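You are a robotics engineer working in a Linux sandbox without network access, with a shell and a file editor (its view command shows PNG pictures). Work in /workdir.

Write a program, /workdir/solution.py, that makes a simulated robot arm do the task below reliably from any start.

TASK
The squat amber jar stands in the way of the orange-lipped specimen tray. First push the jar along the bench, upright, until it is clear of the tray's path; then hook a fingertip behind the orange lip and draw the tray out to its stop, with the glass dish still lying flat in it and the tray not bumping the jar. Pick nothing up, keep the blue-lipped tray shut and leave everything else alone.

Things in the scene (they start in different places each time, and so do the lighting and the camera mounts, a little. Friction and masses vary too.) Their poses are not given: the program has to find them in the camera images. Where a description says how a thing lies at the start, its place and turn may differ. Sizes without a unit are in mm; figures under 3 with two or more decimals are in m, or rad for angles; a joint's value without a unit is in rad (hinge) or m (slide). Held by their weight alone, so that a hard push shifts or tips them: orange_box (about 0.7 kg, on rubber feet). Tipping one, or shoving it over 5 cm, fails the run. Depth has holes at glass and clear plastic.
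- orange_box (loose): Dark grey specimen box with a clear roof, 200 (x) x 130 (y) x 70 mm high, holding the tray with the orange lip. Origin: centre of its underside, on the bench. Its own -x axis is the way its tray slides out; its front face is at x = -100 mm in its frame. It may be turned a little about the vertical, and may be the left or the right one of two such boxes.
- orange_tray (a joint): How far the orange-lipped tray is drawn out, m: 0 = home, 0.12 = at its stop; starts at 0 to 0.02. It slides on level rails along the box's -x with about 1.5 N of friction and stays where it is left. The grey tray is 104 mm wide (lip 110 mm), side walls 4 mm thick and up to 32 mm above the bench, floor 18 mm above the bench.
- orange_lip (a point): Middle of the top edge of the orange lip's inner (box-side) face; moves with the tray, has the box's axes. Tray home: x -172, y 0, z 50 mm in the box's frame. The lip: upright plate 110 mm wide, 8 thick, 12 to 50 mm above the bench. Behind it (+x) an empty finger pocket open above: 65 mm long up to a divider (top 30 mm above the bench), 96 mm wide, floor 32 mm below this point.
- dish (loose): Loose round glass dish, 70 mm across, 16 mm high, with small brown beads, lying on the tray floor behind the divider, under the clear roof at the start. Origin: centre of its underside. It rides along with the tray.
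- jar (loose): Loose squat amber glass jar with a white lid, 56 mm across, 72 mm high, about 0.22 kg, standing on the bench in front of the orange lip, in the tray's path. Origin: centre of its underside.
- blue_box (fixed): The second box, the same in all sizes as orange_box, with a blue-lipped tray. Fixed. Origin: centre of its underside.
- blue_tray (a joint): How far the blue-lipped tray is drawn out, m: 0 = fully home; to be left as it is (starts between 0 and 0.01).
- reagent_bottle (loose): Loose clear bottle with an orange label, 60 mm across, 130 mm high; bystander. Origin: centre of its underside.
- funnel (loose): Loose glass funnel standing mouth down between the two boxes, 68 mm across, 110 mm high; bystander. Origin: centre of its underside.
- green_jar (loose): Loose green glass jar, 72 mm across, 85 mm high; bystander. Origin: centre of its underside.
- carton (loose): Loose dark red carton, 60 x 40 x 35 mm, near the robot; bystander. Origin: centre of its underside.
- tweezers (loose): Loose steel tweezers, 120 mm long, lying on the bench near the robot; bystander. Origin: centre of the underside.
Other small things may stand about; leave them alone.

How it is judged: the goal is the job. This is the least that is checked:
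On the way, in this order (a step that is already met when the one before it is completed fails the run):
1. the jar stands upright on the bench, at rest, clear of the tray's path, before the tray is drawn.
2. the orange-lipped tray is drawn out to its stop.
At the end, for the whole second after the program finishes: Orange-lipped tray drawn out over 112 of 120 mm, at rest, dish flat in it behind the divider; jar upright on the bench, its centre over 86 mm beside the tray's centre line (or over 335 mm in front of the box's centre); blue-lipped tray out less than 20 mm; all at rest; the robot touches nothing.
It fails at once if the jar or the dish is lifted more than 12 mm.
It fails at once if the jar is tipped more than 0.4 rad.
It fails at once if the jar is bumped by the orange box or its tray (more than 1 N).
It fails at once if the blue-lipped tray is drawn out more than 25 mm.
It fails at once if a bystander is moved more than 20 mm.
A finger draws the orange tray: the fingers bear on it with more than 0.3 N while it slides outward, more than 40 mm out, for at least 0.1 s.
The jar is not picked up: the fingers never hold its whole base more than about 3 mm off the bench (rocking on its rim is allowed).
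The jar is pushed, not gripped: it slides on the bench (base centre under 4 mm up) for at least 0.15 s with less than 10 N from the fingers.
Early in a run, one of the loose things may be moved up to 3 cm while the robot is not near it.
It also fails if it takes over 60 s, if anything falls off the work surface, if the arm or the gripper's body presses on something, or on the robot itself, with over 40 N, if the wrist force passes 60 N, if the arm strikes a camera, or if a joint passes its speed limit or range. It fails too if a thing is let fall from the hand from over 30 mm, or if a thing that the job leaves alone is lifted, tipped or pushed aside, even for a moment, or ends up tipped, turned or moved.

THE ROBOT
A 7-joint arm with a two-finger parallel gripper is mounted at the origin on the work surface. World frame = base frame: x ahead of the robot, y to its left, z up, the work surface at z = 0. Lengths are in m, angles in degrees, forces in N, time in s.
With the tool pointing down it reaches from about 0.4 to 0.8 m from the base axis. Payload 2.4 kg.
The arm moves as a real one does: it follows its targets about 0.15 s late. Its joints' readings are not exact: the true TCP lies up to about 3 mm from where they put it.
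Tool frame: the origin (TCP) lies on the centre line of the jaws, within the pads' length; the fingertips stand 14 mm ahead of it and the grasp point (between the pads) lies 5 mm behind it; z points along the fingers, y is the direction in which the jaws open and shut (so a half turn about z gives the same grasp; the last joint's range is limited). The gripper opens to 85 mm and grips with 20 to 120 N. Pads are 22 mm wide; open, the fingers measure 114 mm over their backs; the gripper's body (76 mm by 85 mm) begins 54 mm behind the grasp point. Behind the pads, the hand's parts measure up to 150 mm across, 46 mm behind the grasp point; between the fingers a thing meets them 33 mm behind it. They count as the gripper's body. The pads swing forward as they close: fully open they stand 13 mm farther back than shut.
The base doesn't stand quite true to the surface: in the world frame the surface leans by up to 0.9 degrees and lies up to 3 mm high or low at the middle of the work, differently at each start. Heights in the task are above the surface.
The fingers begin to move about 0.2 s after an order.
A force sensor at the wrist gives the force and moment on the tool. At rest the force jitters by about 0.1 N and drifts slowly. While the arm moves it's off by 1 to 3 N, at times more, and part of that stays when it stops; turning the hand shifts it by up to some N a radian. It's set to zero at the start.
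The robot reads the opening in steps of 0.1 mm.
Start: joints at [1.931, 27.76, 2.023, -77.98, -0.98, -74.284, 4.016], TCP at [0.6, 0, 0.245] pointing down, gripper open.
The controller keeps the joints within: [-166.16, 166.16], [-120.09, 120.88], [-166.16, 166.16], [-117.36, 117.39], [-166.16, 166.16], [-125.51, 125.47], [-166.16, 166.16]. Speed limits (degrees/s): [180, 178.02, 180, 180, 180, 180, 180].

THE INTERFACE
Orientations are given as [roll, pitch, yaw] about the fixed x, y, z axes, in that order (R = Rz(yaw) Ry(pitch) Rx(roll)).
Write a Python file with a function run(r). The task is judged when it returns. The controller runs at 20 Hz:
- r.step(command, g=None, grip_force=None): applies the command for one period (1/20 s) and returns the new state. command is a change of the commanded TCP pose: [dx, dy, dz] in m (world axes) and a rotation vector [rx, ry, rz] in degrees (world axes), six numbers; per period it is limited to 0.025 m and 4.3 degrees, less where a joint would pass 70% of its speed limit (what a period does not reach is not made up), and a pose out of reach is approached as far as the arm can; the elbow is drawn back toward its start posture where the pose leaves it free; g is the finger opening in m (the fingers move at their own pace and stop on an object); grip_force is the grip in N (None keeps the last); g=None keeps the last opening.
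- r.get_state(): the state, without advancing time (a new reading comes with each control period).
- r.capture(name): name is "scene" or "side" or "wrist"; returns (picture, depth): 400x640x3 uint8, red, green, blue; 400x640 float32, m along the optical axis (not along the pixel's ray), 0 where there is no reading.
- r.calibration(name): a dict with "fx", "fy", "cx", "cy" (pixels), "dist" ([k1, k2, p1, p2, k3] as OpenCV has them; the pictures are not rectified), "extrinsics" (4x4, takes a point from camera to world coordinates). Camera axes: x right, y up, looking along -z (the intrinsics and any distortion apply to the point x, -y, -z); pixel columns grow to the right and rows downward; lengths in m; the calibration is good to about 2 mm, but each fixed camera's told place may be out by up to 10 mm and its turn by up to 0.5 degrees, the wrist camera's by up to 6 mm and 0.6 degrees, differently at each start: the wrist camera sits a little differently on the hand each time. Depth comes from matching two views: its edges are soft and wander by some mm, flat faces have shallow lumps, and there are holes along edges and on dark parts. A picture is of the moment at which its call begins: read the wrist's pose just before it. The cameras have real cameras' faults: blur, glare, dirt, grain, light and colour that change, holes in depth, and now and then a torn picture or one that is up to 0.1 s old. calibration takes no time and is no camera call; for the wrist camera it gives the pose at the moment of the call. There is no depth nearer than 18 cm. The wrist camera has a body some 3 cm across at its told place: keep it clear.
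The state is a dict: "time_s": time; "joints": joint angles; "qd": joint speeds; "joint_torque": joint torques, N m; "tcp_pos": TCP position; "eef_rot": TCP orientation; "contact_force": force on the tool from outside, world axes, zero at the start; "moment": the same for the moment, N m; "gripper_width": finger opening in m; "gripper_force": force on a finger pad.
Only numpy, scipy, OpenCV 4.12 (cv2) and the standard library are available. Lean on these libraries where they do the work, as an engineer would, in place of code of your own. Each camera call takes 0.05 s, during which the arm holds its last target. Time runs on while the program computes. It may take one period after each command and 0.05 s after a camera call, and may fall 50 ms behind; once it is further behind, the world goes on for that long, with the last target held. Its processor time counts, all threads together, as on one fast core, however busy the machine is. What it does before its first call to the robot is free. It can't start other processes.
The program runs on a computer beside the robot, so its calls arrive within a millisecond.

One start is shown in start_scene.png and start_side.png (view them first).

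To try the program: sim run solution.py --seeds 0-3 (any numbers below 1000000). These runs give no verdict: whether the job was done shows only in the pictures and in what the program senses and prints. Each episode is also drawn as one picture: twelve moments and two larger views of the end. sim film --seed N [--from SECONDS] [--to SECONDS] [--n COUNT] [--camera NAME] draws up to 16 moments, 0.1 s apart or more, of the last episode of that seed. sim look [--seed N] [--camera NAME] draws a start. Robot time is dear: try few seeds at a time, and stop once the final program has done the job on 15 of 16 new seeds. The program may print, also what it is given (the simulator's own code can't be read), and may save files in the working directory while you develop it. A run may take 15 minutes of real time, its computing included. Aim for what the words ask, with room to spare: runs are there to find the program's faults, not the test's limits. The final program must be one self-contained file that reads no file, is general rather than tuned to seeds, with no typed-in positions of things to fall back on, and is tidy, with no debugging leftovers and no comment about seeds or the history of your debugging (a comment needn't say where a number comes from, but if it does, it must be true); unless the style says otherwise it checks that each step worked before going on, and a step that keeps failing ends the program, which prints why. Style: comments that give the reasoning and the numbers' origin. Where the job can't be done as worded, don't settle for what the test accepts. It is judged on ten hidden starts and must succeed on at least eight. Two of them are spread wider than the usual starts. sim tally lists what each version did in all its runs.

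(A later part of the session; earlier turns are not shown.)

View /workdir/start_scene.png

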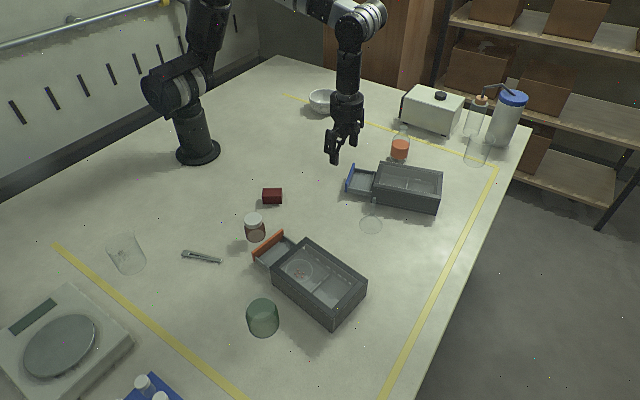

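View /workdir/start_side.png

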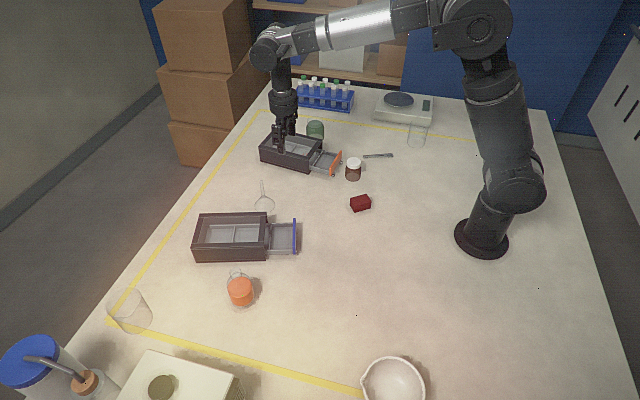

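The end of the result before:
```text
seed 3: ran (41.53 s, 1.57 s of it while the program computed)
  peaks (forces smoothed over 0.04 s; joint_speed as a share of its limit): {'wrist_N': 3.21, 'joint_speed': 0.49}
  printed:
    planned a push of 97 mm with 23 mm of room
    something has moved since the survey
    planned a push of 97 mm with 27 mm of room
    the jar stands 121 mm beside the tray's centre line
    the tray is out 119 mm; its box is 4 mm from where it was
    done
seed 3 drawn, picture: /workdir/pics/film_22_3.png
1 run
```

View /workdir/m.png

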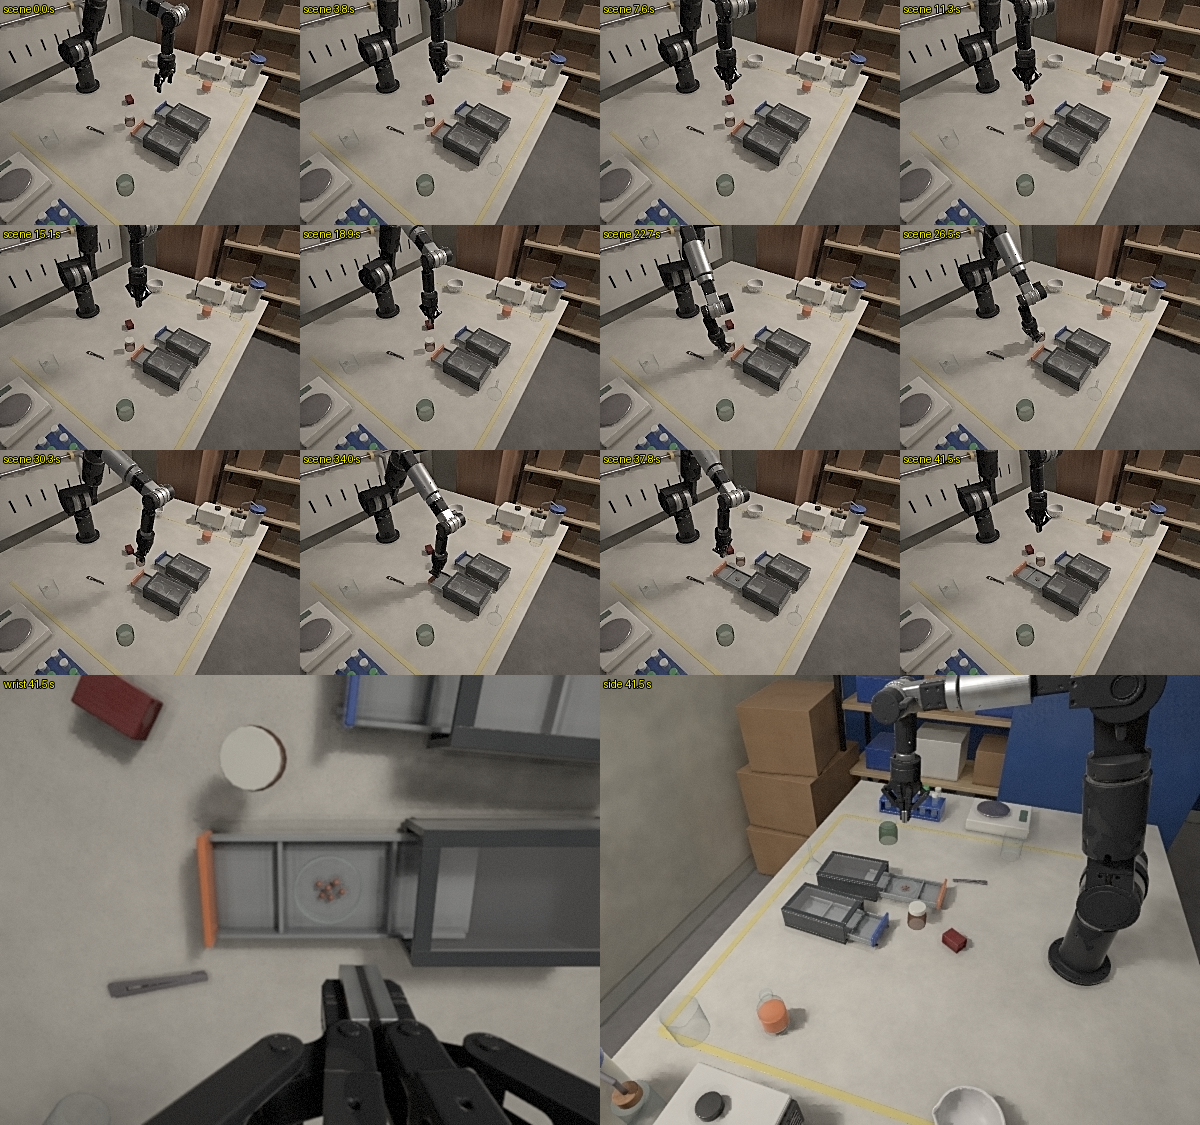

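```bash
cd /workdir; md5sum solution.py; sim run solution.py --seeds 200-207 | grep -v drawn,
cat > chk.py <<'E'
import sys,subprocess,glob,os,cv2,numpy as np
ims=[]
for s in range(int(sys.argv[1]),int(sys.argv[2])+1):
    f=subprocess.run(f'sim film --seed {s} --n 2 --camera scene',shell=True,capture_output=True,text=True).stdout.split()[-1]
    g=cv2.imread(f,0); a,b=g[:,:600],g[:,600:]
    e=cv2.imread(max(glob.glob(f'pics/film_*_{s}.png'),key=os.path.getmtime))[675:,:600]
    ims.append(np.hstack([np.dstack([a,a,b])[:,100:500],e]))
cv2.imwrite('m.png',np.vstack([np.hstack(ims[i:i+2]) for i in range(0,len(ims),2)]))
E
python3 chk.py 200 207
```

View /workdir/m.png

```text
c287ebfc2dce1656c2acecd93f12cfc0  solution.py
seed 200: ran (33.64 s, 0.79 s of it while the program computed)
  peaks (forces smoothed over 0.04 s; joint_speed as a share of its limit): {'wrist_N': 2.73, 'joint_speed': 0.44}
  printed:
    planned a push of 100 mm with 26 mm of room
    the jar stands 119 mm beside the tray's centre line
    the tray is out 118 mm; its box is 1 mm from where it was
    done
seed 201: ran (30.73 s, 0.83 s of it while the program computed)
  peaks (forces smoothed over 0.04 s; joint_speed as a share of its limit): {'wrist_N': 2.62, 'joint_speed': 0.45}
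  printed:
    planned a push of 106 mm with 13 mm of room
    the jar stands 120 mm beside the tray's centre line
    the tray is out 118 mm; its box is 4 mm from where it was
    done
seed 202: ran (31.12 s, 0.82 s of it while the program computed)
  peaks (forces smoothed over 0.04 s; joint_speed as a share of its limit): {'wrist_N': 3.06, 'joint_speed': 0.46}
  printed:
    planned a push of 119 mm with 14 mm of room
    the jar stands 120 mm beside the tray's centre line
    the tray is out 119 mm; its box is 4 mm from where it was
    done
seed 203: ran (33.38 s, 0.88 s of it while the program computed)
  peaks (forces smoothed over 0.04 s; joint_speed as a share of its limit): {'wrist_N': 3.23, 'joint_speed': 0.48}
  printed:
    planned a push of 95 mm with 21 mm of room
    the jar stands 117 mm beside the tray's centre line
    the tray is out 117 mm; its box is 4 mm from where it was
    done
seed 204: ran (33.67 s, 0.82 s of it while the program computed)
  peaks (forces smoothed over 0.04 s; joint_speed as a share of its limit): {'wrist_N': 3.0, 'joint_speed': 0.44}
  printed:
    planned a push of 108 mm with 25 mm of room
    the jar stands 119 mm beside the tray's centre line
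    the tray is out 117 mm; its box is 4 mm from where it was
    done
seed 205: ran (33.24 s, 0.84 s of it while the program computed)
  peaks (forces smoothed over 0.04 s; joint_speed as a share of its limit): {'wrist_N': 3.09, 'joint_speed': 0.43}
  printed:
    planned a push of 97 mm with 11 mm of room
    the jar stands 118 mm beside the tray's centre line
    the tray is out 119 mm; its box is 4 mm from where it was
    done
seed 206: ran (33.85 s, 0.8 s of it while the program computed)
  peaks (forces smoothed over 0.04 s; joint_speed as a share of its limit): {'wrist_N': 3.17, 'joint_speed': 0.46}
  printed:
    planned a push of 113 mm with 13 mm of room
    the jar stands 117 mm beside the tray's centre line
    the tray is out 116 mm; its box is 5 mm from where it was
    done
seed 207: ran (34.33 s, 0.93 s of it while the program computed)
  peaks (forces smoothed over 0.04 s; joint_speed as a share of its limit): {'wrist_N': 2.39, 'joint_speed': 0.49}
  printed:
    planned a push of 127 mm with 18 mm of room
    the jar stands 122 mm beside the tray's centre line
    the tray is out 119 mm; its box is 3 mm from where it was
    done
8 run
```

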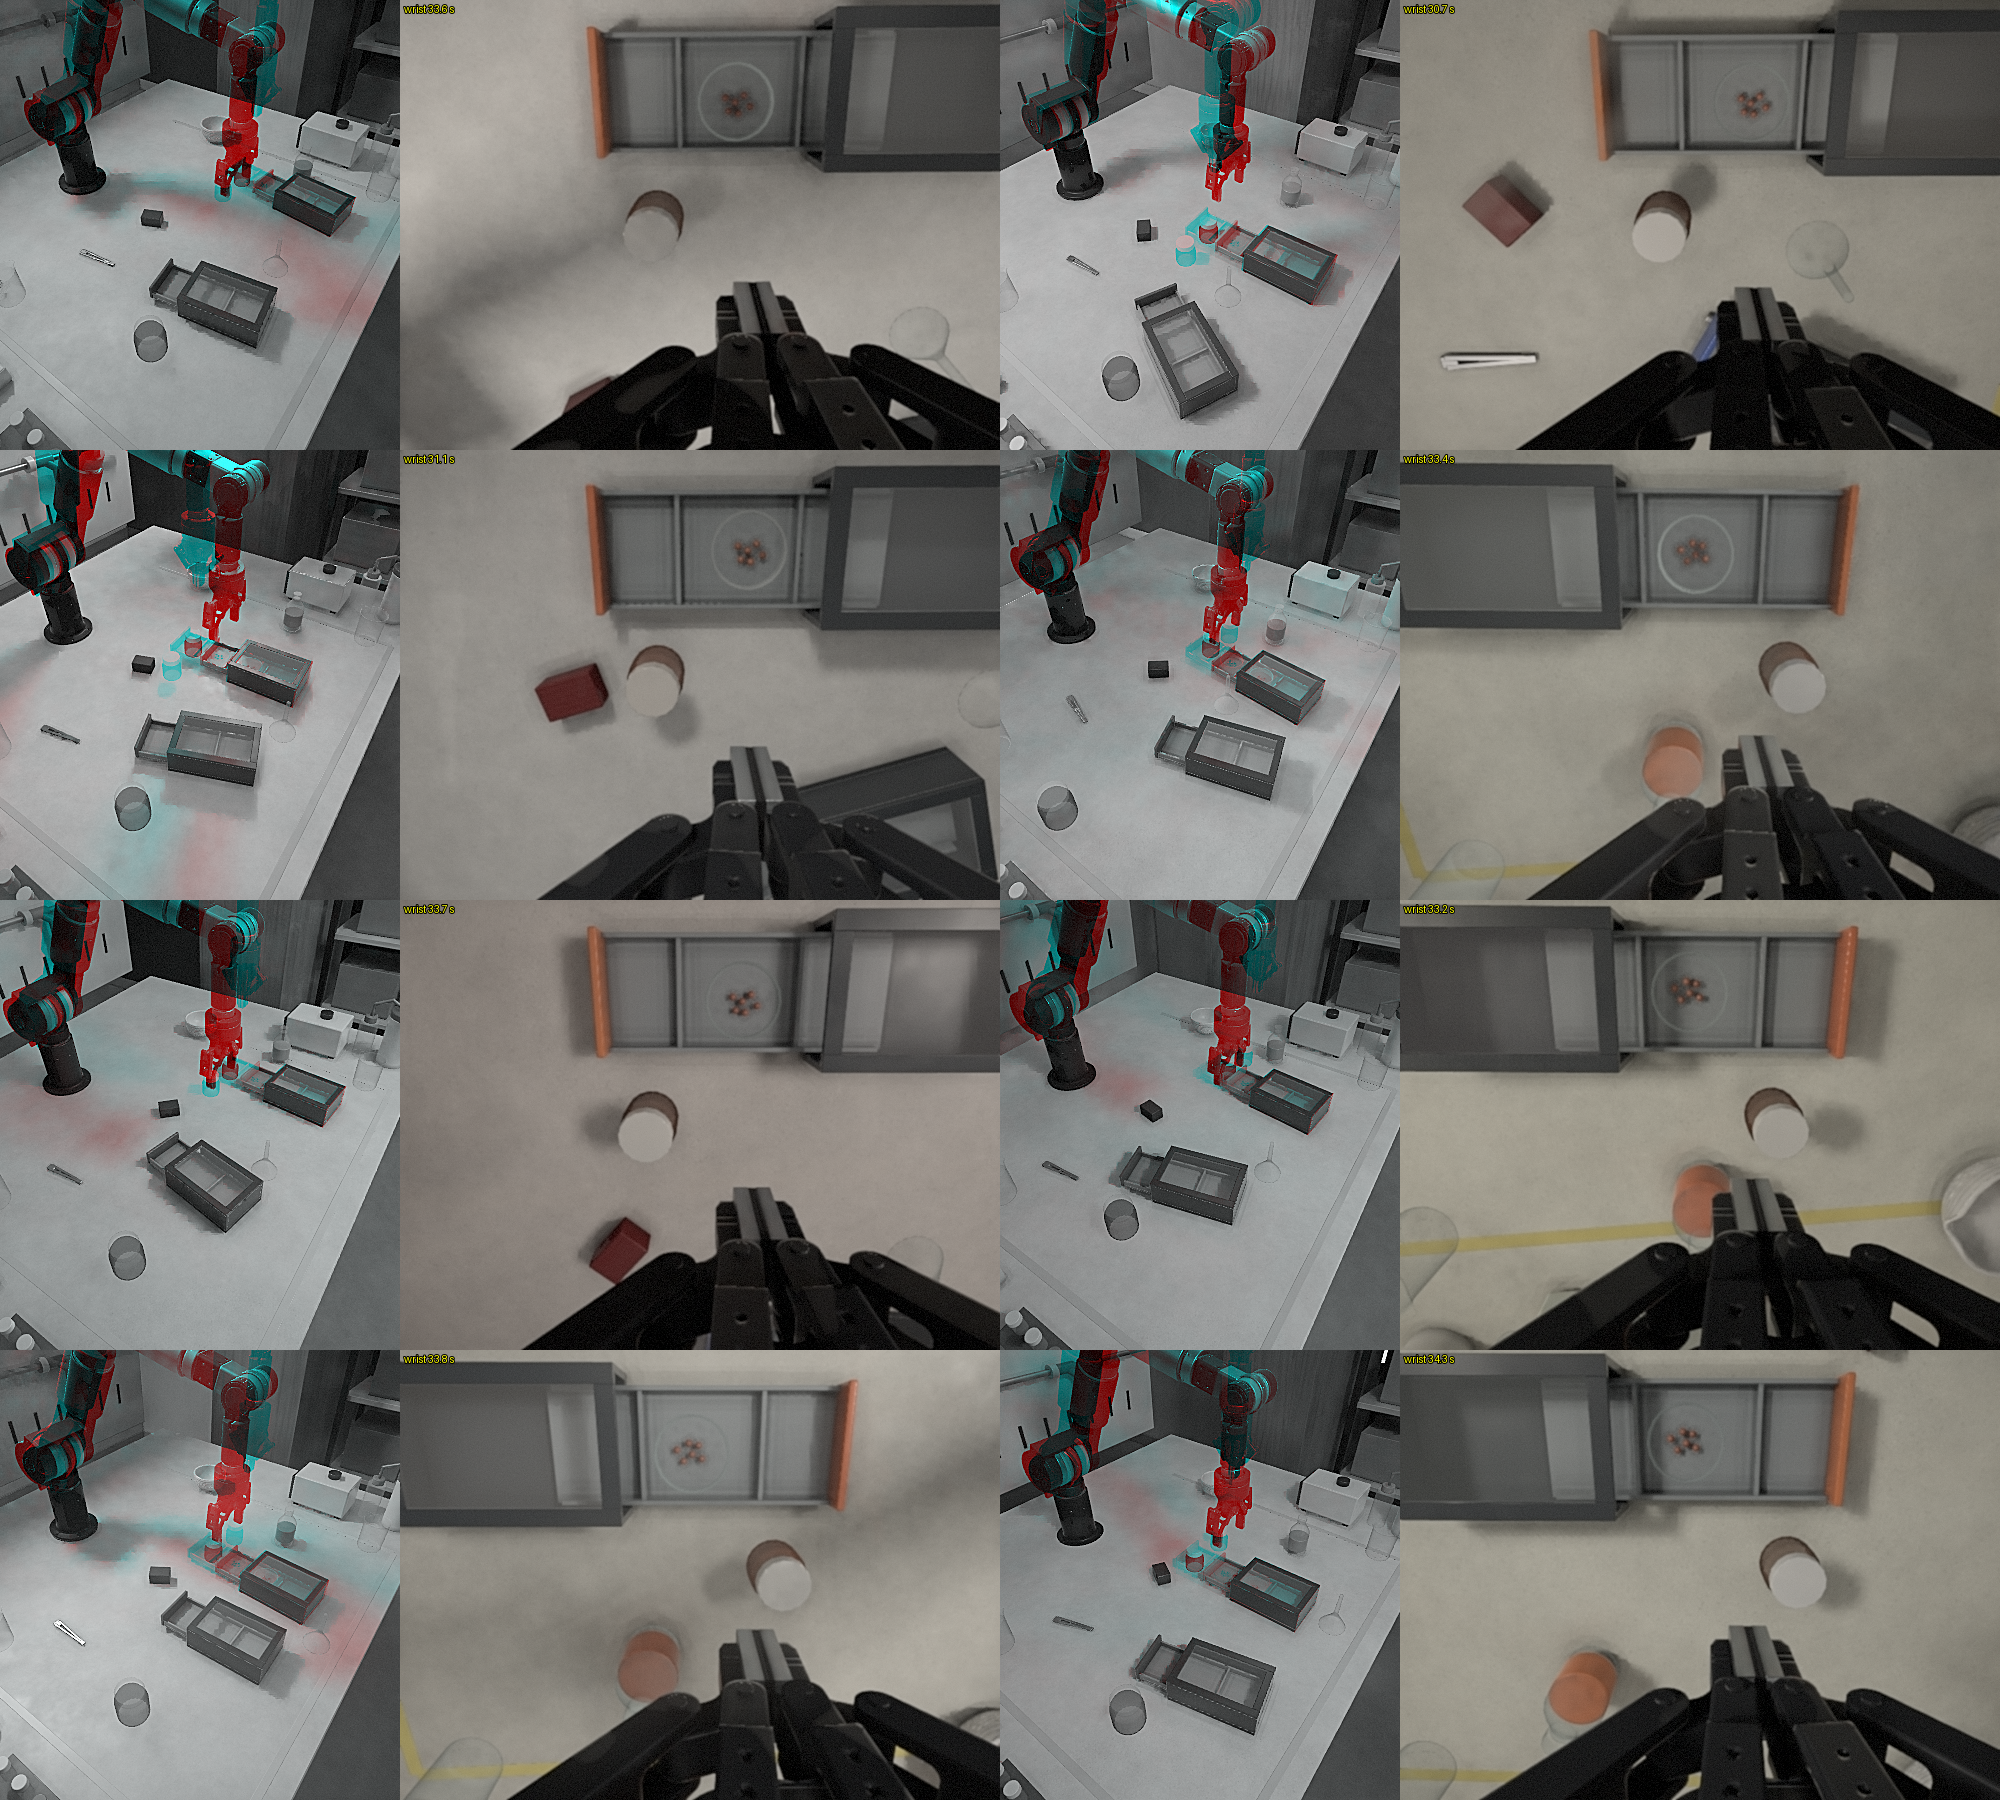

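```bash
cd /workdir; md5sum solution.py; sim run solution.py --seeds 208-215 | grep -v drawn,; python3 chk.py 208 215; sim tally
```

View /workdir/m.png

```text
c287ebfc2dce1656c2acecd93f12cfc0  solution.py
seed 208: ran (33.64 s, 0.74 s of it while the program computed)
  peaks (forces smoothed over 0.04 s; joint_speed as a share of its limit): {'wrist_N': 2.59, 'joint_speed': 0.41}
  printed:
    planned a push of 94 mm with 13 mm of room
    the jar stands 109 mm beside the tray's centre line
    the tray is out 119 mm; its box is 1 mm from where it was
    done
seed 209: ran (34.28 s, 0.98 s of it while the program computed)
  peaks (forces smoothed over 0.04 s; joint_speed as a share of its limit): {'wrist_N': 2.79, 'joint_speed': 0.49}
  printed:
    planned a push of 122 mm with 19 mm of room
    the jar stands 124 mm beside the tray's centre line
    the tray is out 119 mm; its box is 3 mm from where it was
    done
seed 210: ran (34.91 s, 1.06 s of it while the program computed)
  peaks (forces smoothed over 0.04 s; joint_speed as a share of its limit): {'wrist_N': 3.17, 'joint_speed': 0.47}
  printed:
    planned a push of 143 mm with 17 mm of room
    the jar stands 118 mm beside the tray's centre line
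    the tray is out 121 mm; its box is 3 mm from where it was
    done
seed 211: ran (31.52 s, 0.72 s of it while the program computed)
  peaks (forces smoothed over 0.04 s; joint_speed as a share of its limit): {'wrist_N': 2.41, 'joint_speed': 0.46}
  printed:
    planned a push of 138 mm with 24 mm of room
    the jar stands 122 mm beside the tray's centre line
    the tray is out 120 mm; its box is 1 mm from where it was
    done
seed 212: ran (33.59 s, 0.84 s of it while the program computed)
  peaks (forces smoothed over 0.04 s; joint_speed as a share of its limit): {'wrist_N': 2.63, 'joint_speed': 0.43}
  printed:
    planned a push of 103 mm with 26 mm of room
    the jar stands 121 mm beside the tray's centre line
    the tray is out 119 mm; its box is 3 mm from where it was
    done
seed 213: ran (50.03 s, 1.08 s of it while the program computed)
  peaks (forces smoothed over 0.04 s; joint_speed as a share of its limit): {'wrist_N': 3.13, 'joint_speed': 0.42}
  printed:
    planned a push of 153 mm with 22 mm of room
    the jar stands 119 mm beside the tray's centre line
    the tray is out 115 mm; its box is 7 mm from where it was
    the tray is out 115 mm; its box is 13 mm from where it was
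    the tray is out 116 mm; its box is 18 mm from where it was
    done
seed 214: ran (30.84 s, 0.89 s of it while the program computed)
  peaks (forces smoothed over 0.04 s; joint_speed as a share of its limit): {'wrist_N': 2.45, 'joint_speed': 0.48}
  printed:
    planned a push of 108 mm with 20 mm of room
    the jar stands 119 mm beside the tray's centre line
    the tray is out 117 mm; its box is 4 mm from where it was
    done
seed 215: ran (34.82 s, 1.02 s of it while the program computed)
  peaks (forces smoothed over 0.04 s; joint_speed as a share of its limit): {'wrist_N': 2.6, 'joint_speed': 0.51}
  printed:
    planned a push of 134 mm with 20 mm of room
    the jar stands 123 mm beside the tray's centre line
    the tray is out 120 mm; its box is 4 mm from where it was
    done
8 run
version 1, probe.py: 1 runs, on seeds 0; peak wrist force 0 N, highest fall 0 mm, largest shift of a thing to be left alone 0 mm
version 2, probe.py: 6 runs, on seeds 0-5; peak wrist force 1 N, highest fall 0 mm, largest shift of a thing to be left alone 0 mm
version 3, dbg.py: 3 runs, on seeds 0-2; peak wrist force 3 N, highest fall 0 mm, largest shift of a thing to be left alone 0 mm
version 4, dbg.py: 3 runs, on seeds 2,16,27; peak wrist force 3 N, highest fall 0 mm, largest shift of a thing to be left alone 0 mm
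version 5, dbg.py: 4 runs, on seeds 10,14,19,24; peak wrist force 4 N, highest fall 0 mm, largest shift of a thing to be left alone 0 mm
version 6, dbg.py: 4 runs, on seeds 100-103; peak wrist force 3 N, highest fall 0 mm, largest shift of a thing to be left alone 0 mm
version 7, dbg.py: 1 runs, on seeds 3; peak wrist force 3 N, highest fall 0 mm, largest shift of a thing to be left alone 0 mm
version 8, solution.py as it stands: 16 runs, on seeds 200-215; peak wrist force 3 N, highest fall 0 mm, largest shift of a thing to be left alone 0 mm
```

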